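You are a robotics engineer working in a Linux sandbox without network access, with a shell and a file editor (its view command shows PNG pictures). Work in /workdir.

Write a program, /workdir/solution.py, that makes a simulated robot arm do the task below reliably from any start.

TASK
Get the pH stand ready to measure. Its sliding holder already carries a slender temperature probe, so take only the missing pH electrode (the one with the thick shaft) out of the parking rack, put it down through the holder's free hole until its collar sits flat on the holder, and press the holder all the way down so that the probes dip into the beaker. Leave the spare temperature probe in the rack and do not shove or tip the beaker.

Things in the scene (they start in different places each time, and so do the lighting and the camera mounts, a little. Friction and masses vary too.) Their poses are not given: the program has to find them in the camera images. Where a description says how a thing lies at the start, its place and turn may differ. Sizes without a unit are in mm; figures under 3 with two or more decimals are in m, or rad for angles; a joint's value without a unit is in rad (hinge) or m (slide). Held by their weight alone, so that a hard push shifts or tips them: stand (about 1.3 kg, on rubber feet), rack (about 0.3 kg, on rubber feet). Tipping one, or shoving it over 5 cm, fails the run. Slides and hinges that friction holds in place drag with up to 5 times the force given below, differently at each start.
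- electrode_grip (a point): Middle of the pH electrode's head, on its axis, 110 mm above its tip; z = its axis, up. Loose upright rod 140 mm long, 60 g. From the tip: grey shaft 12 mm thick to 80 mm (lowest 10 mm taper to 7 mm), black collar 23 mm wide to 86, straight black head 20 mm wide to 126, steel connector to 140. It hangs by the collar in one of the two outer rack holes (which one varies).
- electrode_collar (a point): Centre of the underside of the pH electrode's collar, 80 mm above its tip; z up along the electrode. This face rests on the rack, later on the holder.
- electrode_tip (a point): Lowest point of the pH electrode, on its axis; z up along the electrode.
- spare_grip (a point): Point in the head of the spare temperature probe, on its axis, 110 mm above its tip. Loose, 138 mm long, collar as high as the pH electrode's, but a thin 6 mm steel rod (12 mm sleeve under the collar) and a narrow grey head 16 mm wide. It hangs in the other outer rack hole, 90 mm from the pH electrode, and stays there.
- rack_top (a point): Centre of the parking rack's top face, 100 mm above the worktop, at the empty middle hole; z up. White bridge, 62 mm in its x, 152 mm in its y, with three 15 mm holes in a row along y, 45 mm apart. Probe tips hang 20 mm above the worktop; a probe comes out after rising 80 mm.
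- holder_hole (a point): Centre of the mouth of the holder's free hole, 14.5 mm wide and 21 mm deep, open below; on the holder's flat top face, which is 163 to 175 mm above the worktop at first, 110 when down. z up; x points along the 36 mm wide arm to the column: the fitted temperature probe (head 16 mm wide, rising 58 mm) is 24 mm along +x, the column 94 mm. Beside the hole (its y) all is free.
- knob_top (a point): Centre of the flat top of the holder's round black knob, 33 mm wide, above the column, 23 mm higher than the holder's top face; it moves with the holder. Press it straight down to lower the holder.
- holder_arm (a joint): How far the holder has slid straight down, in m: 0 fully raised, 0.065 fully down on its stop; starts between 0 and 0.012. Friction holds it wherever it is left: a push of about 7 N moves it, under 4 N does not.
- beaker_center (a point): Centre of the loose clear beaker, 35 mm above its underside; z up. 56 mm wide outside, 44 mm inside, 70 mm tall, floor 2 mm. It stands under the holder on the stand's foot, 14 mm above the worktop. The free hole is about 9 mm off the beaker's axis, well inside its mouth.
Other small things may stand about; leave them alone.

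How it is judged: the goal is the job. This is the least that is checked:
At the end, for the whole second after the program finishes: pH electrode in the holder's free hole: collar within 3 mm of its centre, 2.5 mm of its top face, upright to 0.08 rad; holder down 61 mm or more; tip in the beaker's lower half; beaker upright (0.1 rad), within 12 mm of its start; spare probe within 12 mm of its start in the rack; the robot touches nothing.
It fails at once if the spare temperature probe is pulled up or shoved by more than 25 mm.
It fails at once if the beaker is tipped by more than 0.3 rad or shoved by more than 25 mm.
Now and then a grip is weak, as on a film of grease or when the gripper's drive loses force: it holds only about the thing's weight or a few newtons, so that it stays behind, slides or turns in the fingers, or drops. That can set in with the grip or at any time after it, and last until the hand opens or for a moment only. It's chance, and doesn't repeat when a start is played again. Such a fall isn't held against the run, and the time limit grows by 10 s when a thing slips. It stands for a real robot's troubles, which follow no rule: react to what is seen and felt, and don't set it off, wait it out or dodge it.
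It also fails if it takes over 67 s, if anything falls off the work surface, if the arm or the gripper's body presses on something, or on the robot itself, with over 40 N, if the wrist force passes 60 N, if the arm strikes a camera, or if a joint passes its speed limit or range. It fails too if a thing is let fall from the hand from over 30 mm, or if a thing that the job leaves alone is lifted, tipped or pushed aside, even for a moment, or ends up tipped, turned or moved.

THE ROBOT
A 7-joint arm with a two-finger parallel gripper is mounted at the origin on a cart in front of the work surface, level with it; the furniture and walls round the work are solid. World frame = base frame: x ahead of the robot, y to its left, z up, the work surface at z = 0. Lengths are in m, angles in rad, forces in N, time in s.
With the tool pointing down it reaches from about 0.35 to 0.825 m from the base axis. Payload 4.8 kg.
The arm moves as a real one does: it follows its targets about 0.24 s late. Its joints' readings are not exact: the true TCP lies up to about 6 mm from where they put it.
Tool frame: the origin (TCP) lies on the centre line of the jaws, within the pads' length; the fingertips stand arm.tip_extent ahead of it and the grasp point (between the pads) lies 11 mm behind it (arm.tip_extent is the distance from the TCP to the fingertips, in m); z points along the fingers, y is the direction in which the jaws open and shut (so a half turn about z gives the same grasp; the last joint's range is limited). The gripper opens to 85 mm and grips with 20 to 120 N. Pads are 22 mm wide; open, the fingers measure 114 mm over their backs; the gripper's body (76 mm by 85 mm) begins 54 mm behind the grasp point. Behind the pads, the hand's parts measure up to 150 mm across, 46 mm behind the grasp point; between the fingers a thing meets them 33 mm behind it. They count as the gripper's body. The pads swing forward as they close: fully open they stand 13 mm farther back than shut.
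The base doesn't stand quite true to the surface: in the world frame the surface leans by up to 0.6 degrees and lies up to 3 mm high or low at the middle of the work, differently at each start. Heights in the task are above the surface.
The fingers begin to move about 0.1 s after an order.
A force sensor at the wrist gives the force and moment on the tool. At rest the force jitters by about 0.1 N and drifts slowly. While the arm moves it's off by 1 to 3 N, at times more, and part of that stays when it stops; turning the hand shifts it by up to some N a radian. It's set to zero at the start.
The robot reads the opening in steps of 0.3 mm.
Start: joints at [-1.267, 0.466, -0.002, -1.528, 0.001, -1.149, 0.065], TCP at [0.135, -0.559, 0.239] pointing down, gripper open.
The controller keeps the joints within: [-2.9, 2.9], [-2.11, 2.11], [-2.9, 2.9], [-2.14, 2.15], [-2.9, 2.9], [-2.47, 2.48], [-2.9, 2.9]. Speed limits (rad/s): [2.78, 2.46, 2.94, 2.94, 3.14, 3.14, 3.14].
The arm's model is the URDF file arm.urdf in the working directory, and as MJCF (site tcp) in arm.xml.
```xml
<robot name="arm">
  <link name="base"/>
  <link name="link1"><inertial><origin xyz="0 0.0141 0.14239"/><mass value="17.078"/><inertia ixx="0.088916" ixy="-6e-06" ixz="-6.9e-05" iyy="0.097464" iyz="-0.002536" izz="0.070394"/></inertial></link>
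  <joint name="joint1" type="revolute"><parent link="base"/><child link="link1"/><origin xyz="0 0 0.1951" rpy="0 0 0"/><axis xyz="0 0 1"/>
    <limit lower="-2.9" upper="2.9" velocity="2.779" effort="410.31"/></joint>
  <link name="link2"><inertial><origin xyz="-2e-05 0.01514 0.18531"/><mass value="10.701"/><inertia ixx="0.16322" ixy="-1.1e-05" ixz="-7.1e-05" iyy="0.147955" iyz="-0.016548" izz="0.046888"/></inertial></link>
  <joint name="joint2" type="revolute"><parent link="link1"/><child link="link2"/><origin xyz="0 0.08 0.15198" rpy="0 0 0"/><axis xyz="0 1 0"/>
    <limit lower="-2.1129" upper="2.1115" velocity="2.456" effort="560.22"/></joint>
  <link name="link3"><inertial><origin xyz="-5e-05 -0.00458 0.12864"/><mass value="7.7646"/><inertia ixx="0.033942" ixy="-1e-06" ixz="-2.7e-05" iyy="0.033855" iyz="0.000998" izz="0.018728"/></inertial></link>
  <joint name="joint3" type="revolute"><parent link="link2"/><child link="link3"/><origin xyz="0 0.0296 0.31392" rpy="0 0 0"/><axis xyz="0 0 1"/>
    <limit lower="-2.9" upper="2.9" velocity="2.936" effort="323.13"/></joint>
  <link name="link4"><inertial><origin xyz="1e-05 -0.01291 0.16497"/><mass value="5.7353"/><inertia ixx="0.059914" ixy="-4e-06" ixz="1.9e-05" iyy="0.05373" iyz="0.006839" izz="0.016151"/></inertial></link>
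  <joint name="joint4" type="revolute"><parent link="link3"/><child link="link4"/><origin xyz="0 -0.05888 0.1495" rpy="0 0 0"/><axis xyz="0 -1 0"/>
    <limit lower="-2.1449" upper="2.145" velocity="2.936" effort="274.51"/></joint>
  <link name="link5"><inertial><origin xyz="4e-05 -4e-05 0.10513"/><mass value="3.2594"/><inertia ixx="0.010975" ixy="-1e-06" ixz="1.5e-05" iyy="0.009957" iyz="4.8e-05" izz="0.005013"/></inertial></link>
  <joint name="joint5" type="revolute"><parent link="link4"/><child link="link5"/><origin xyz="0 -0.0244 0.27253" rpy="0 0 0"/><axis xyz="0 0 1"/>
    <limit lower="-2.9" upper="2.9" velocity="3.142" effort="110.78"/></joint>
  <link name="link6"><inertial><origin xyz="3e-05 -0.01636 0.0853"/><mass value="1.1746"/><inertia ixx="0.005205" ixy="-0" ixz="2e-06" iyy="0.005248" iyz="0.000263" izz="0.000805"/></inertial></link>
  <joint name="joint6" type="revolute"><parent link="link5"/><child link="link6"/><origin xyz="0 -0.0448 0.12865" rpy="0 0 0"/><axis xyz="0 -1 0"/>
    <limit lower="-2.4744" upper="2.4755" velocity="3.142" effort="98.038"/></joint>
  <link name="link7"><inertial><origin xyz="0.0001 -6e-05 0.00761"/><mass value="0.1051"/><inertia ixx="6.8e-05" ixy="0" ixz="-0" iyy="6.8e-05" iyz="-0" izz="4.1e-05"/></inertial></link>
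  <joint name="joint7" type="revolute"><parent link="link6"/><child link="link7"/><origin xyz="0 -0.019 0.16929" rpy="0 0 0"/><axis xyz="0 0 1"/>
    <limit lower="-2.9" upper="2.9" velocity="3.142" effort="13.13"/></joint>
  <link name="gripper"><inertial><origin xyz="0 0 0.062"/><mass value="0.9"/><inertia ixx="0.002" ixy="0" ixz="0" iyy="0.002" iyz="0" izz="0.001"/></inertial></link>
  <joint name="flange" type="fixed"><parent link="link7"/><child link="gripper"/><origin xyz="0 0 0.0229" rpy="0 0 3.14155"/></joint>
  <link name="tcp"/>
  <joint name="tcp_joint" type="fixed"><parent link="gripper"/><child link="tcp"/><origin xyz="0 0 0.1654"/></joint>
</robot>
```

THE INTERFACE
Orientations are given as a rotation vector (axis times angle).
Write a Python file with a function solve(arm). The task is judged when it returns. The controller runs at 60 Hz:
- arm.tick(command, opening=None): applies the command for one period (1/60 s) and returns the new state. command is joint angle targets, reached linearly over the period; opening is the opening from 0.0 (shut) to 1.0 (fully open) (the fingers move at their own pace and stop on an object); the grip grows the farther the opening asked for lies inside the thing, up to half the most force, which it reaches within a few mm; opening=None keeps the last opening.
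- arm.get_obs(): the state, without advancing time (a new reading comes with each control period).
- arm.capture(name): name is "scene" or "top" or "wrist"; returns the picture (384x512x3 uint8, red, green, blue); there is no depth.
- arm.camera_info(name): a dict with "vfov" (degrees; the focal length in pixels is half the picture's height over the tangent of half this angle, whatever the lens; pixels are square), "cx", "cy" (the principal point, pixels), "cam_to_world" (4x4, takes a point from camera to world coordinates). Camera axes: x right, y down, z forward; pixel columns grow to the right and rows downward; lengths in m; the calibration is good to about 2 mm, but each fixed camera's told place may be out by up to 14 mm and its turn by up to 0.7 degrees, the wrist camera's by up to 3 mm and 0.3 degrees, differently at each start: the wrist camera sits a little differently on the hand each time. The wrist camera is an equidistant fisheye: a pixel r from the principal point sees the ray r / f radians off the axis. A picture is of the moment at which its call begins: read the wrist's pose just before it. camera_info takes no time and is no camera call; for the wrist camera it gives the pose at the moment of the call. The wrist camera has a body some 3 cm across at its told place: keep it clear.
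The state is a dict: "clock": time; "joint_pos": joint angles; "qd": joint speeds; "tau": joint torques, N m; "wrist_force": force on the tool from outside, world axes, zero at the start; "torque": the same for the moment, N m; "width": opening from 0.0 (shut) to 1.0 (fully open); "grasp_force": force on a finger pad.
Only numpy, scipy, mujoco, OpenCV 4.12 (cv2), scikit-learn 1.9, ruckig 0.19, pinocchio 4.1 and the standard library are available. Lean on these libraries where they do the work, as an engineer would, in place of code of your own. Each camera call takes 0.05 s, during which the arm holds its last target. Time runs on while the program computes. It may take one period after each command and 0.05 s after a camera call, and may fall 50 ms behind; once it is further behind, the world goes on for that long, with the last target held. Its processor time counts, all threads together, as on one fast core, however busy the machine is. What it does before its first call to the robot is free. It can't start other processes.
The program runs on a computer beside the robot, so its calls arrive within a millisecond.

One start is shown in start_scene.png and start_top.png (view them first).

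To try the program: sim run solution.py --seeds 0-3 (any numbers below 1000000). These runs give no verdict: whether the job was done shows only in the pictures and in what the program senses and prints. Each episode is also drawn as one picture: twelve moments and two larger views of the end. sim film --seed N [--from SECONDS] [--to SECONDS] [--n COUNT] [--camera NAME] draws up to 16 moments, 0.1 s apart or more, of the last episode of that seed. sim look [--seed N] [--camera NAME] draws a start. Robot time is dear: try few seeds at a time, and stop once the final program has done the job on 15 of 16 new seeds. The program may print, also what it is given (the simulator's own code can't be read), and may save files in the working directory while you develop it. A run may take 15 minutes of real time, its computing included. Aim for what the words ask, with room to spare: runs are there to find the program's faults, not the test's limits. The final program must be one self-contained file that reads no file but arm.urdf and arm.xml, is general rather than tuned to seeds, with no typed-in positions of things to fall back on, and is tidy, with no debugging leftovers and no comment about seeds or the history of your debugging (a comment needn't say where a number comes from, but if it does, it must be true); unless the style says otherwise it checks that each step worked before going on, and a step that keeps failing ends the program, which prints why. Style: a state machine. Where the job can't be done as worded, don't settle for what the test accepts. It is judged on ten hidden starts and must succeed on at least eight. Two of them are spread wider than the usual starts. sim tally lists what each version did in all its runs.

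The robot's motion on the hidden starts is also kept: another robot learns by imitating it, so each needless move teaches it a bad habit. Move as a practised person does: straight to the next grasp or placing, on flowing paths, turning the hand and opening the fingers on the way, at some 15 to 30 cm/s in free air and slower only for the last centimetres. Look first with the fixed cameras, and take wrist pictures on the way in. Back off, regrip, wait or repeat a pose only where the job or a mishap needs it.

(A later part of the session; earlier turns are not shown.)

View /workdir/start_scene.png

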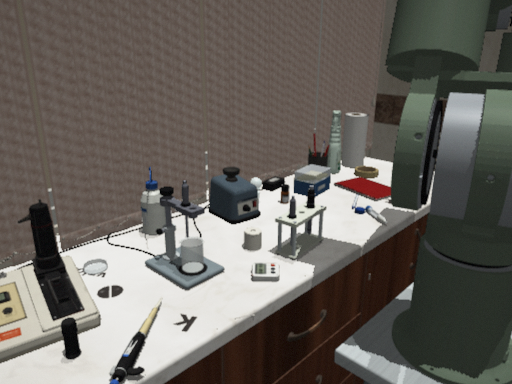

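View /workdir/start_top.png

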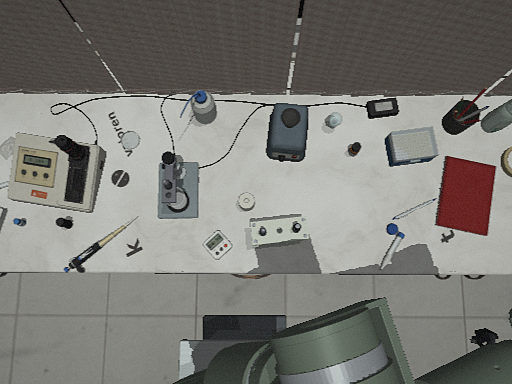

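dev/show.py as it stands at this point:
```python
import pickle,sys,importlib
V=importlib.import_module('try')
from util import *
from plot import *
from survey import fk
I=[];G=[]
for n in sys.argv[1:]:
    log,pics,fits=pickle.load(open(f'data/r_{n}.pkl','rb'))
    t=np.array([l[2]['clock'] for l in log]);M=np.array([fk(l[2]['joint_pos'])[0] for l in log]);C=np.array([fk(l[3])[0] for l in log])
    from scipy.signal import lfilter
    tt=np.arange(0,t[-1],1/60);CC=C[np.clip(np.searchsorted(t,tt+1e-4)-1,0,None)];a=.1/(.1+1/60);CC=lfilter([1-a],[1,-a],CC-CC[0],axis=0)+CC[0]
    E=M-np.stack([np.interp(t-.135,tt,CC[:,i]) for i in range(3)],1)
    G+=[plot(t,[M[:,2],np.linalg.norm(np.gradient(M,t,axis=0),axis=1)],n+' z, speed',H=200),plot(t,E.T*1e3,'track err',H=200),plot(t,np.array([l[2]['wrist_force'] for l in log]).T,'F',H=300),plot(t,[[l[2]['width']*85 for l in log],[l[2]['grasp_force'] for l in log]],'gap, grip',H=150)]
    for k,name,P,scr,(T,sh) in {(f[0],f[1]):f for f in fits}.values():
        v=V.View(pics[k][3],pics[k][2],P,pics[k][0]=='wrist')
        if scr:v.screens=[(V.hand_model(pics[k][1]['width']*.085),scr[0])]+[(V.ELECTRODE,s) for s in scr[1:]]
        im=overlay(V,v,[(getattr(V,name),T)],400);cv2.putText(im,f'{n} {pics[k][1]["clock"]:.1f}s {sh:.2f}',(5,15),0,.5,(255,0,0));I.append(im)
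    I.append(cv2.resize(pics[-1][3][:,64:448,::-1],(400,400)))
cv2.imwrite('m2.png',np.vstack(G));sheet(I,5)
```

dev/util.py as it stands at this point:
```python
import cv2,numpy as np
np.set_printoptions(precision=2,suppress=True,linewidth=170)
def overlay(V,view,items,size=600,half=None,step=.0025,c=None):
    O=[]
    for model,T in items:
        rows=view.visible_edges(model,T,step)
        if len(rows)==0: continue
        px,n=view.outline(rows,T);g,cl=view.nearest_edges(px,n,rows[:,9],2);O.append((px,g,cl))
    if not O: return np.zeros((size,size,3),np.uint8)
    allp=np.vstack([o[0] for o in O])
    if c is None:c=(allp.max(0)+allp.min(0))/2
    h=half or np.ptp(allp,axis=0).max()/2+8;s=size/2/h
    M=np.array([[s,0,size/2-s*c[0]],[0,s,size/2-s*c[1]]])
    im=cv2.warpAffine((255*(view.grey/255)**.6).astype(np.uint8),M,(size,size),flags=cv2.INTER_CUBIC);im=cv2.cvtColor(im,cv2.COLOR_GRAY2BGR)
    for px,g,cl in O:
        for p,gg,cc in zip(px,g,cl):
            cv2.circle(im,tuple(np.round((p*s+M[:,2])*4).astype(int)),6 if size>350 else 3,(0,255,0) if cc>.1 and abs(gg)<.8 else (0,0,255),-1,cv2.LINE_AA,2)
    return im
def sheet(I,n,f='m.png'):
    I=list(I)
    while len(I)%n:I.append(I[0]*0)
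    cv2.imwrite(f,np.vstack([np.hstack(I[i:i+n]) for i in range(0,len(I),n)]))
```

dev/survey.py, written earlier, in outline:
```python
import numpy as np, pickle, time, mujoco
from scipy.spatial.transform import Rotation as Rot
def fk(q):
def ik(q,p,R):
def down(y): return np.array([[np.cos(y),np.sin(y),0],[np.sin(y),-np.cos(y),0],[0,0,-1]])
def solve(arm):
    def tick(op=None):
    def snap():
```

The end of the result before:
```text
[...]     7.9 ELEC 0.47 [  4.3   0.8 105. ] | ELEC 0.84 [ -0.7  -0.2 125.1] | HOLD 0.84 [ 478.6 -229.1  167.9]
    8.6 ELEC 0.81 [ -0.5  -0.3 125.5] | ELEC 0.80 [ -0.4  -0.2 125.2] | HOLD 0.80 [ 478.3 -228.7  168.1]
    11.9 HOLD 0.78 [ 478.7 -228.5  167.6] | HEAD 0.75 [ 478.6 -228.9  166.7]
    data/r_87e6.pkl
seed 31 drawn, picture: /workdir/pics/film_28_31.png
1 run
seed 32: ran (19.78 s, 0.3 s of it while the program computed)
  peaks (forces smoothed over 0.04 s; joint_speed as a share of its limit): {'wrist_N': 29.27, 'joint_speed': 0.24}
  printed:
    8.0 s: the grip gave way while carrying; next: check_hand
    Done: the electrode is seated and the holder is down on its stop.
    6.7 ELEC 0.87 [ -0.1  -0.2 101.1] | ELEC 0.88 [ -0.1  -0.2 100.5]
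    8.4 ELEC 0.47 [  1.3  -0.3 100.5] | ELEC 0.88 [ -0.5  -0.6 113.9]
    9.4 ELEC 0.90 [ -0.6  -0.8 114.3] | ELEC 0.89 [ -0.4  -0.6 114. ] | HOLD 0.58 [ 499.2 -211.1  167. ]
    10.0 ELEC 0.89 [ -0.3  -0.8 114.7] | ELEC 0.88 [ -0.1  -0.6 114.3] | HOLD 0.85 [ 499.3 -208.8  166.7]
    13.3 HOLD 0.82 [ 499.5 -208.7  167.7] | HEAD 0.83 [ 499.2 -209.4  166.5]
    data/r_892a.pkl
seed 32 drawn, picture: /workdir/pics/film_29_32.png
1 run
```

```bash
cd /workdir; python dev/show.py 84fb
```

View /workdir/m2.png

View /workdir/m.png

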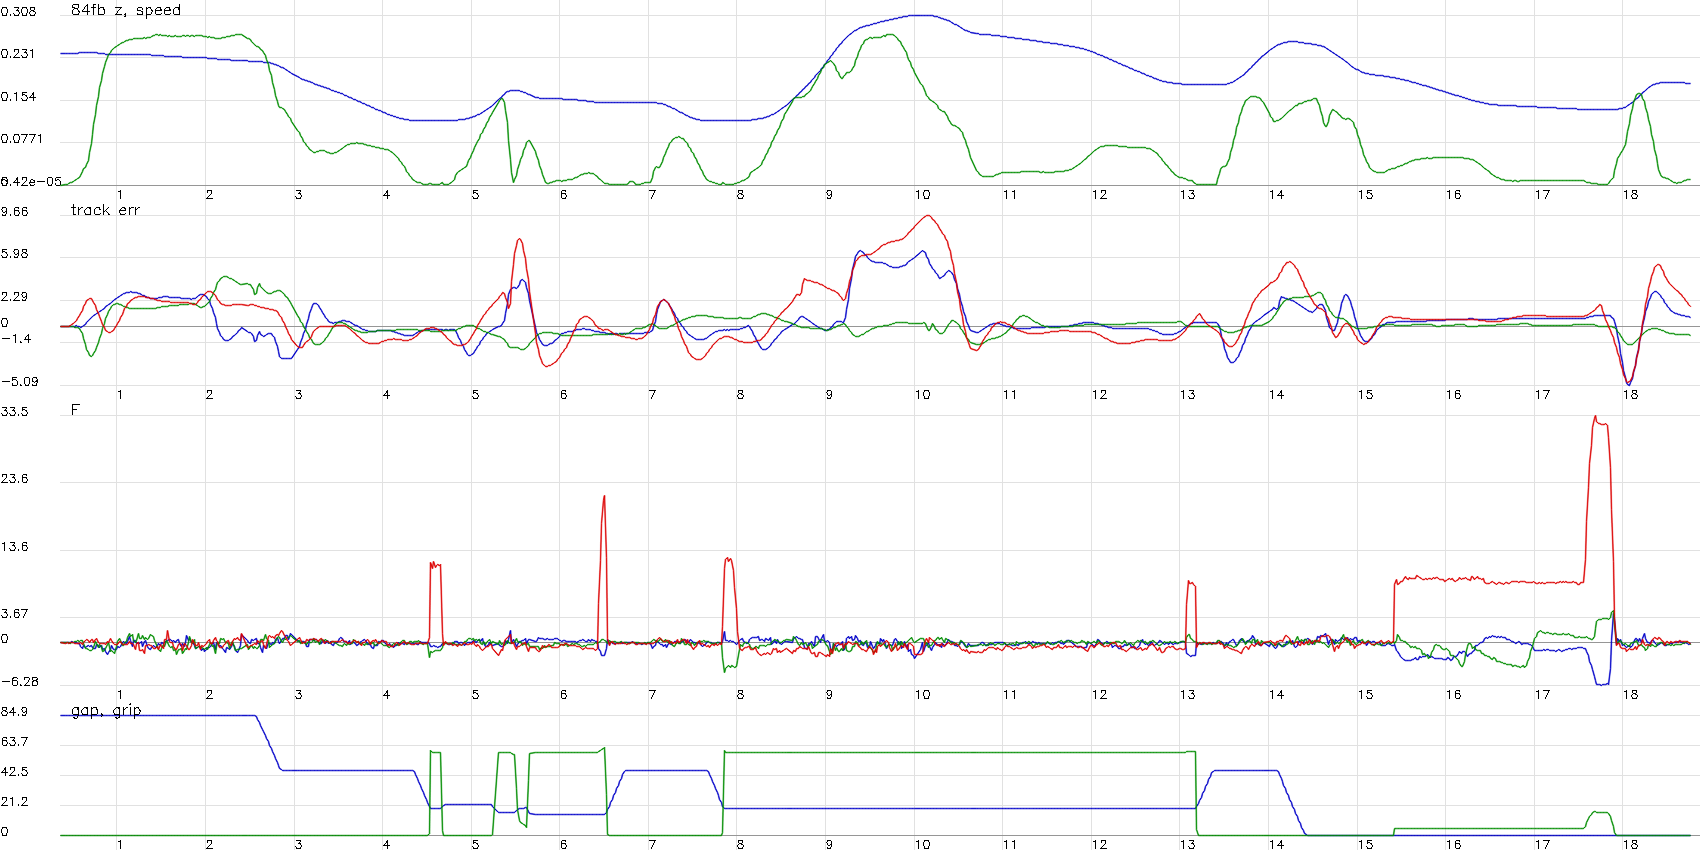

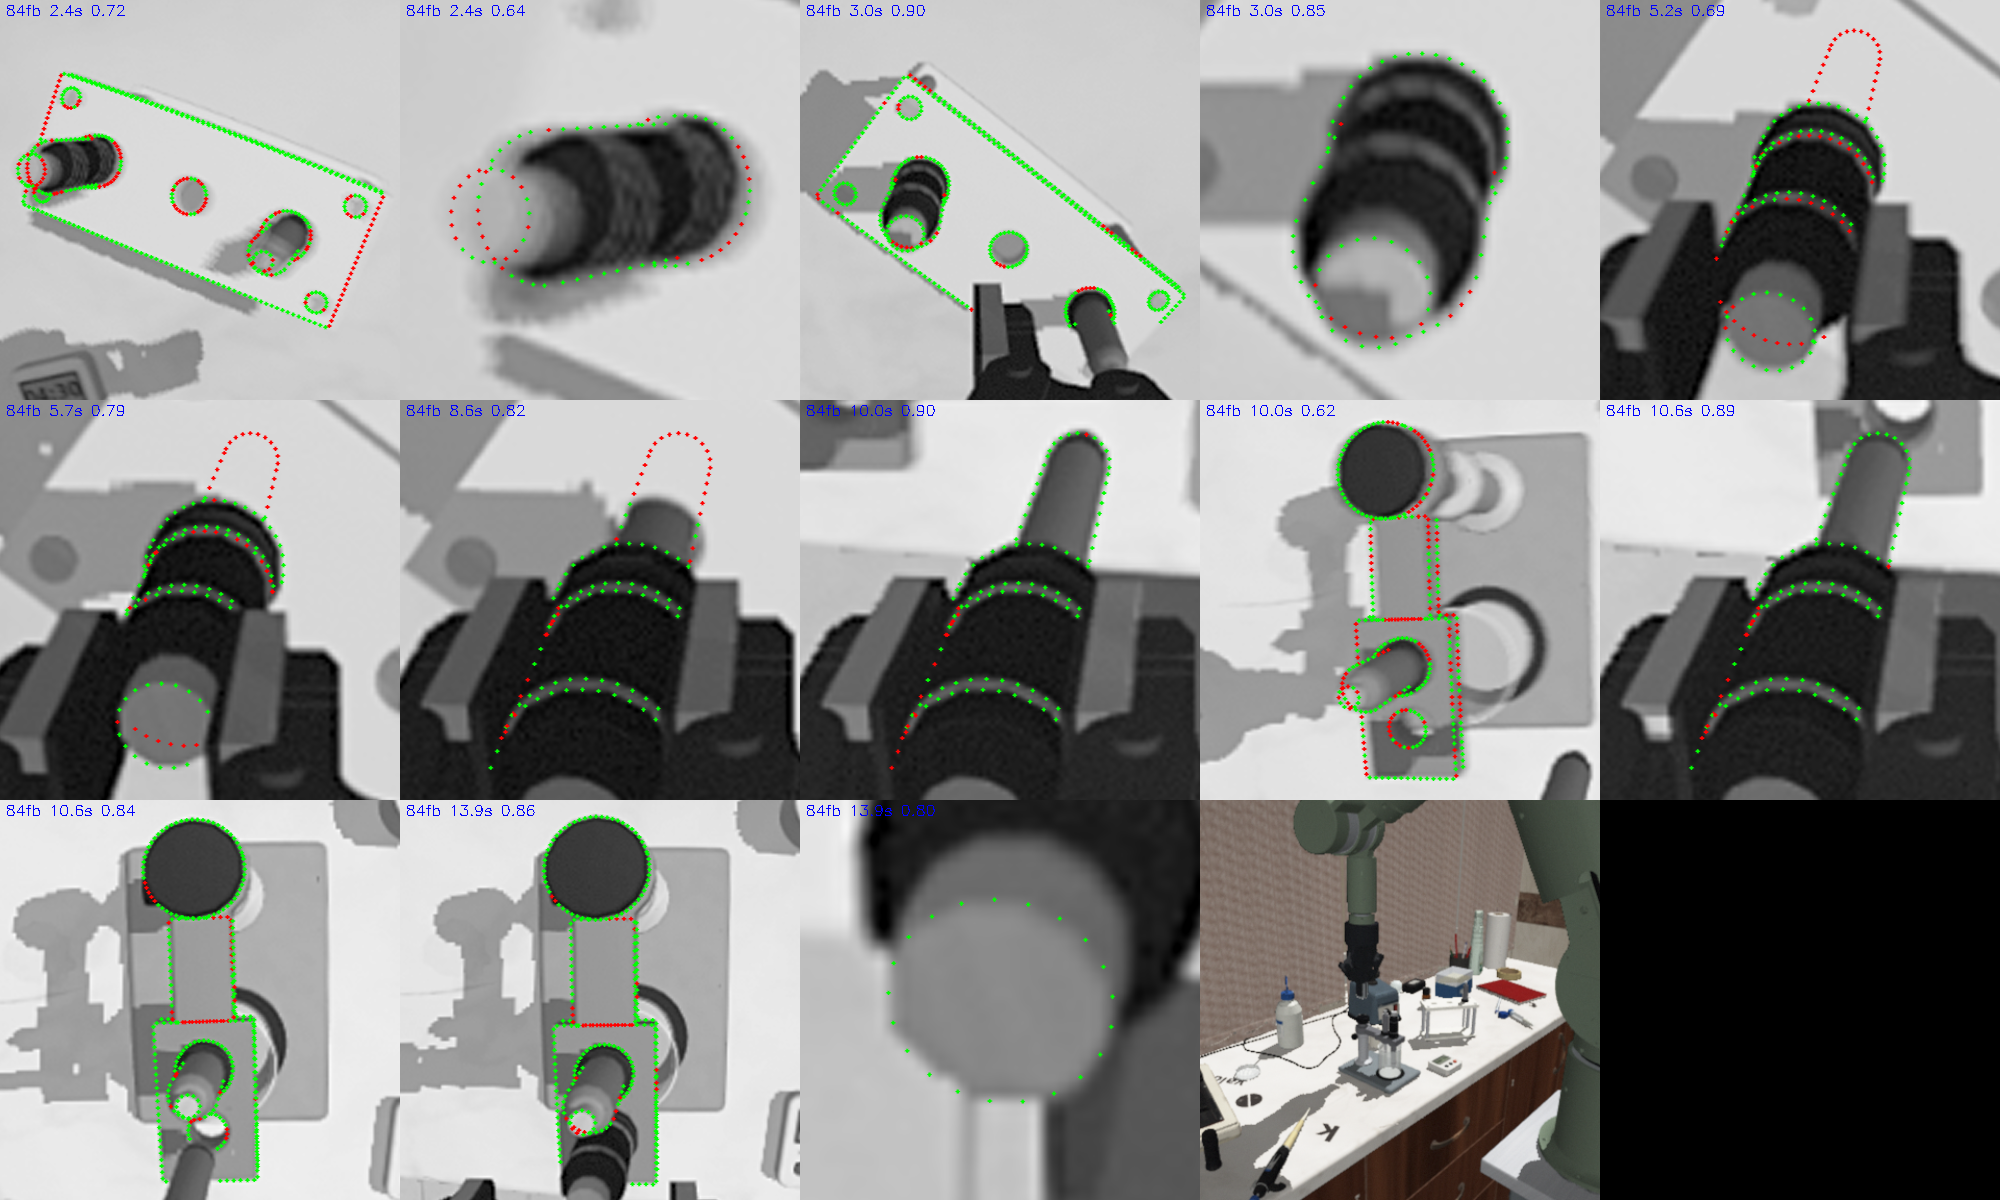

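```bash
cd /workdir; cat > dev/l.py <<'E'
import pickle,sys,importlib,glob
V=importlib.import_module('try');from util import *
from survey import fk
for f in sorted(glob.glob('data/r_*')):
    log,pics,fits=pickle.load(open(f,'rb'));F=list({(f[0],f[1]):f for f in fits}.values())
    t=np.array([l[2]['clock'] for l in log]);M=np.array([fk(l[2]['joint_pos'])[0] for l in log]);vel=np.gradient(M,t,axis=0)
    R=[x for x in F if x[1]=='RACK'][:2];E=[x for x in F if x[1]=='ELECTRODE'][-1]
    p,Rm=fk(pics[E[0]][1]['joint_pos']);h=Rm.T@(E[4][0][:3,3]-p)*1e3;m=Rm.T@(E[2][:3,3]-p)*1e3-[69.5,22.5,-133.9]
    k=R[1][0];v=V.View(pics[k][3],pics[k][2],R[1][2],True);v.screens=[(V.hand_model(pics[k][1]['width']*.085),R[1][3][0])]
    T=R[1][4][0]
    for _ in range(3):T,s=v.fit(V.RACK,T,[.01,.01,.01,0,0,.1])
    print(f[7:11],'rack z',[round(float(x[4][0][2,3]*1e3),1) for x in R],round(T[2,3]*1e3,1),'held',h,'mount',m,'vel',vel[np.searchsorted(t,pics[k][1]['clock'])]*1e3)
E
python dev/l.py
```

```text
1bdd rack z [98.6, 98.4] 98.4 held [ 0.09 -0.68 22.12] mount [ 2.18 -0.64  1.63] vel [ -32.07   28.23 -101.21]
2bc0 rack z [93.6, 90.0] 89.9 held [-0.03 -0.36 20.38] mount [-0.02  3.07  2.08] vel [ 40.96 -27.87 -81.07]
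4362 rack z [96.3, 97.4] 97.5 held [ 0.04 -0.18 24.77] mount [2.11 0.01 2.53] vel [ 23.53  14.72 -63.37]
49a7 rack z [96.2, 96.7] 96.7 held [ 0.08 -0.36 21.89] mount [1.18 1.98 0.29] vel [-22.87 -14.89 -74.63]
6053 rack z [98.5, 98.9] 98.9 held [-0.16 -0.14 21.55] mount [-0.33  0.38  1.02] vel [-11.24  -1.13 -58.04]
6402 rack z [94.6, 96.0] 96.0 held [ 0.14 -0.45 22.81] mount [0.39 0.22 1.82] vel [ 37.82  69.68 -80.22]
6730 rack z [93.6, 92.3] 92.4 held [-0.07 -0.36 20.23] mount [2.61 1.   1.35] vel [  48.21    6.82 -117.79]
6d3f rack z [95.2, 96.0] 96.0 held [-0.08 -0.35 22.21] mount [1.78 2.38 1.  ] vel [ 48.   -14.89 -83.26]
6ec3 rack z [97.1, 96.9] 96.9 held [-0.06 -0.38 21.44] mount [1.95 2.18 1.05] vel [  41.65   39.48 -107.54]
84fb rack z [93.5, 94.7] 94.8 held [-0.15  0.18 16.62] mount [ 2.27  0.27 -0.46] vel [ 47.13  37.55 -98.68]
87e6 rack z [97.4, 98.1] 98.1 held [-0.06 -0.16 45.24] mount [-1.1  -1.59  0.4 ] vel [-45.25  -5.36 -70.27]
892a rack z [99.4, 97.4] 97.4 held [-0.22 -0.35 34.25] mount [0.06 0.79 1.72] vel [ 10.72 -38.2  -47.09]
8bf5 rack z [95.3, 95.6] 95.7 held [ 1.18 -0.73 24.1 ] mount [ 1.81 -0.34  1.12] vel [ 54.86  17.78 -44.61]
901e rack z [98.0, 95.5] 95.3 held [-0.04 -0.42 21.22] mount [ 2.35  2.23 -0.81] vel [ 24.78  -7.51 -88.27]
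9af1 rack z [94.1, 93.9] 93.9 held [ 0.   -0.27 21.71] mount [ 1.78  0.03 -0.62] vel [ 40.51  41.61 -88.15]
9ea4 rack z [96.3, 97.2] 97.1 held [ 0.01 -0.29 22.37] mount [-0.5   0.59  2.35] vel [ 53.3   13.96 -46.81]
a1f6 rack z [97.9, 98.4] 98.2 held [-0.13 -0.16 21.58] mount [ 0.61 -1.01  1.51] vel [-24.19 -11.86 -59.99]
a30e rack z [98.7, 99.0] 99.0 held [-0.22  0.12 17.91] mount [-1.56  2.61 -0.47] vel [ 46.31 -16.33 -67.38]
a9f9 rack z [99.9, 100.9] 101.1 held [ 0.08 -0.25 21.24] mount [ 0.5  -1.28 -0.76] vel [ -6.86  45.1  -55.23]
cd6b rack z [95.6, 95.9] 96.0 held [ 0.03 -0.35 21.89] mount [-1.32  0.99  1.96] vel [  39.82  -13.26 -113.08]
d7d6 rack z [98.9, 98.7] 98.7 held [ 0.26 -0.26 22.3 ] mount [1.06 0.2  2.63] vel [ 43.35  47.64 -59.03]
e227 rack z [98.3, 98.9] 98.8 held [ 0.08 -0.12 21.97] mount [2.01 0.97 1.84] vel [  3.62  57.2  -98.92]
f329 rack z [89.3, 93.8] 93.8 held [-0.05 -0.25 21.17] mount [ 2.88 -0.33 -0.99] vel [  52.22   18.47 -109.69]
```

```bash
cd /workdir; cat > dev/n.py <<'E'
import pickle;from util import *
from survey import fk
I=[]
for n in['a30e','84fb','8bf5','6402']:
    log,pics,fits=pickle.load(open(f'data/r_{n}.pkl','rb'));print(n)
    for a,b in zip(log,log[1:]):
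        if (a[2]['grasp_force']<20)!=(b[2]['grasp_force']<20):print('  ',b[2]['clock'],round(b[2]['grasp_force']),fk(b[2]['joint_pos'])[0]*1e3,round(b[2]['width']*85,1),b[2]['wrist_force'])
    for k,name,P,scr,(T,sh) in fits:
        p,R=fk(pics[k][1]['joint_pos'])
        if name=='ELECTRODE':print('     E',pics[k][1]['clock'],R.T@(T[:3,3]-p)*1e3,round(sh,2),T[2,3].round(4));kk=k
        if name=='HOLDER':print('     H',T[2,3].round(4))
    I.append(cv2.resize((255*(pics[kk][3][170:350,140:300,::-1]/255)**.5).astype('u1'),None,fx=3,fy=3))
sheet(I,4)
E
python dev/n.py
```

View /workdir/m.png

```text
a30e
   5.6083 59 [524.91 147.71 121.23] 18.5 [-0.83  2.1  12.45]
   5.875 19 [524.94 147.69 121.43] 19.2 [ 0.02 -0.04 -0.79]
   7.8417 59 [526.06 148.02 121.48] 18.5 [-1.67 -3.71 12.98]
   13.725 5 [ 430.42 -281.51  181.96] 19.8 [ 0.26 -0.32 -0.71]
     E 6.2583 [ 0.39 -0.27 24.25] 0.68 0.1001
     E 6.2583 [ 0.17 -0.41 25.04] 0.71 0.0994
     E 8.5417 [-0.74  0.03 19.36] 0.62 0.1295
     E 8.5417 [-0.7   0.1  18.66] 0.64 0.1302
     E 10.6417 [-0.83 -0.04 19.41] 0.82 0.2877
     E 10.6417 [-0.24  0.14 17.89] 0.81 0.2892
     H 0.1595
     E 11.2917 [-0.91 -0.06 19.65] 0.84 0.2576
     E 11.2917 [-0.22  0.12 17.91] 0.81 0.2593
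     H 0.1598
     H 0.1064
84fb
   4.5417 60 [ 522.59 -168.69  116.99] 18.5 [-0.58 -1.33 11.75]
   4.675 3 [ 522.54 -168.66  116.94] 19.8 [-0.11 -0.74  1.29]
   5.3083 59 [ 522.82 -169.14  154.4 ] 15.9 [-0.11 -0.32 -1.91]
   5.525 18 [ 526.25 -170.14  171.44] 17.8 [-0.37  0.08 -0.63]
   5.6417 38 [ 525.7  -169.95  164.97] 16.5 [ 0.43 -0.23 -1.32]
   6.5417 0 [ 522.21 -168.94  149.07] 18.2 [ 0.49 -0.16  0.6 ]
   7.8583 60 [ 522.54 -167.6   116.28] 18.5 [ 1.54 -4.48 10.83]
   13.1917 4 [440.54  75.45 182.09] 19.8 [-0.01  0.06 -0.79]
     E 5.2417 [-0.09 -0.26 21.31] 0.35 0.1236
     E 5.2417 [ 0.08 -0.41 46.7 ] 0.69 0.0982
     E 5.6583 [-0.06 -0.09 48.57] 0.63 0.1152
     E 5.6583 [-1.38 -0.42 52.38] 0.79 0.1114
     E 8.5583 [-0.7   0.03 18.26] 0.79 0.1264
     E 8.5583 [-0.11  0.28 16.55] 0.82 0.1281
     E 10.0083 [-0.83  0.01 18.38] 0.89 0.2894
     E 10.0083 [-0.16  0.19 16.75] 0.9 0.291
     H 0.1621
     E 10.6417 [-0.9  -0.02 18.38] 0.89 0.2584
     E 10.6417 [-0.15  0.18 16.62] 0.89 0.2602
     H 0.1612
     H 0.1631
8bf5
   6.0833 59 [579.77 275.47 117.79] 18.5 [-0.55  0.15 11.25]
   6.5 19 [578.16 274.54 119.5 ] 19.2 [ 0.36  0.45 -1.16]
   6.6 59 [577.13 273.86 124.16] 18.2 [-0.38 -0.14 -1.27]
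   7.4833 7 [579.81 275.33 125.29] 19.5 [-0.02  0.07 -0.73]
   8.5167 60 [579.31 275.26 116.4 ] 18.5 [-0.82  0.81  9.67]
   15.0 4 [ 409.69 -134.07  184.47] 19.8 [0.29 0.31 0.91]
     E 6.5333 [ 0.61 -0.31 23.75] 0.59 0.0967
     E 6.5333 [ 0.92 -0.27 23.29] 0.58 0.0972
     E 6.9 [ 1.25 -0.42 26.23] 0.62 0.109
     E 6.9 [ 1.23 -0.36 26.45] 0.6 0.1088
     E 9.2167 [ 0.97 -0.67 24.23] 0.61 0.1216
     E 9.2167 [ 1.11 -0.71 24.37] 0.56 0.1215
     E 11.5 [ 1.24 -0.78 23.7 ] 0.83 0.2909
     E 11.5 [ 1.19 -0.71 23.92] 0.77 0.2906
     H 0.1633
     E 12.2 [ 1.41 -0.73 23.42] 0.83 0.2619
     E 12.2 [ 1.18 -0.73 24.1 ] 0.75 0.2612
     H 0.1641
     H 0.1629
6402
   5.275 59 [462.19 105.82 118.26] 18.5 [-1.98 -0.26 12.21]
   11.125 5 [ 405.36 -263.64  188.36] 19.8 [-0.39 -0.64  0.82]
     E 5.975 [ 0.2  -0.33 22.73] 0.71 0.1232
     E 5.975 [ 0.09 -0.37 23.11] 0.7 0.1228
     E 7.8417 [ 0.28 -0.39 22.36] 0.84 0.288
     E 7.8417 [ 0.15 -0.37 22.67] 0.84 0.2877
     H 0.1663
     E 8.4583 [ 0.34 -0.43 22.31] 0.88 0.2641
     E 8.4583 [ 0.14 -0.45 22.81] 0.84 0.2636
     H 0.1669
     H 0.1094
```

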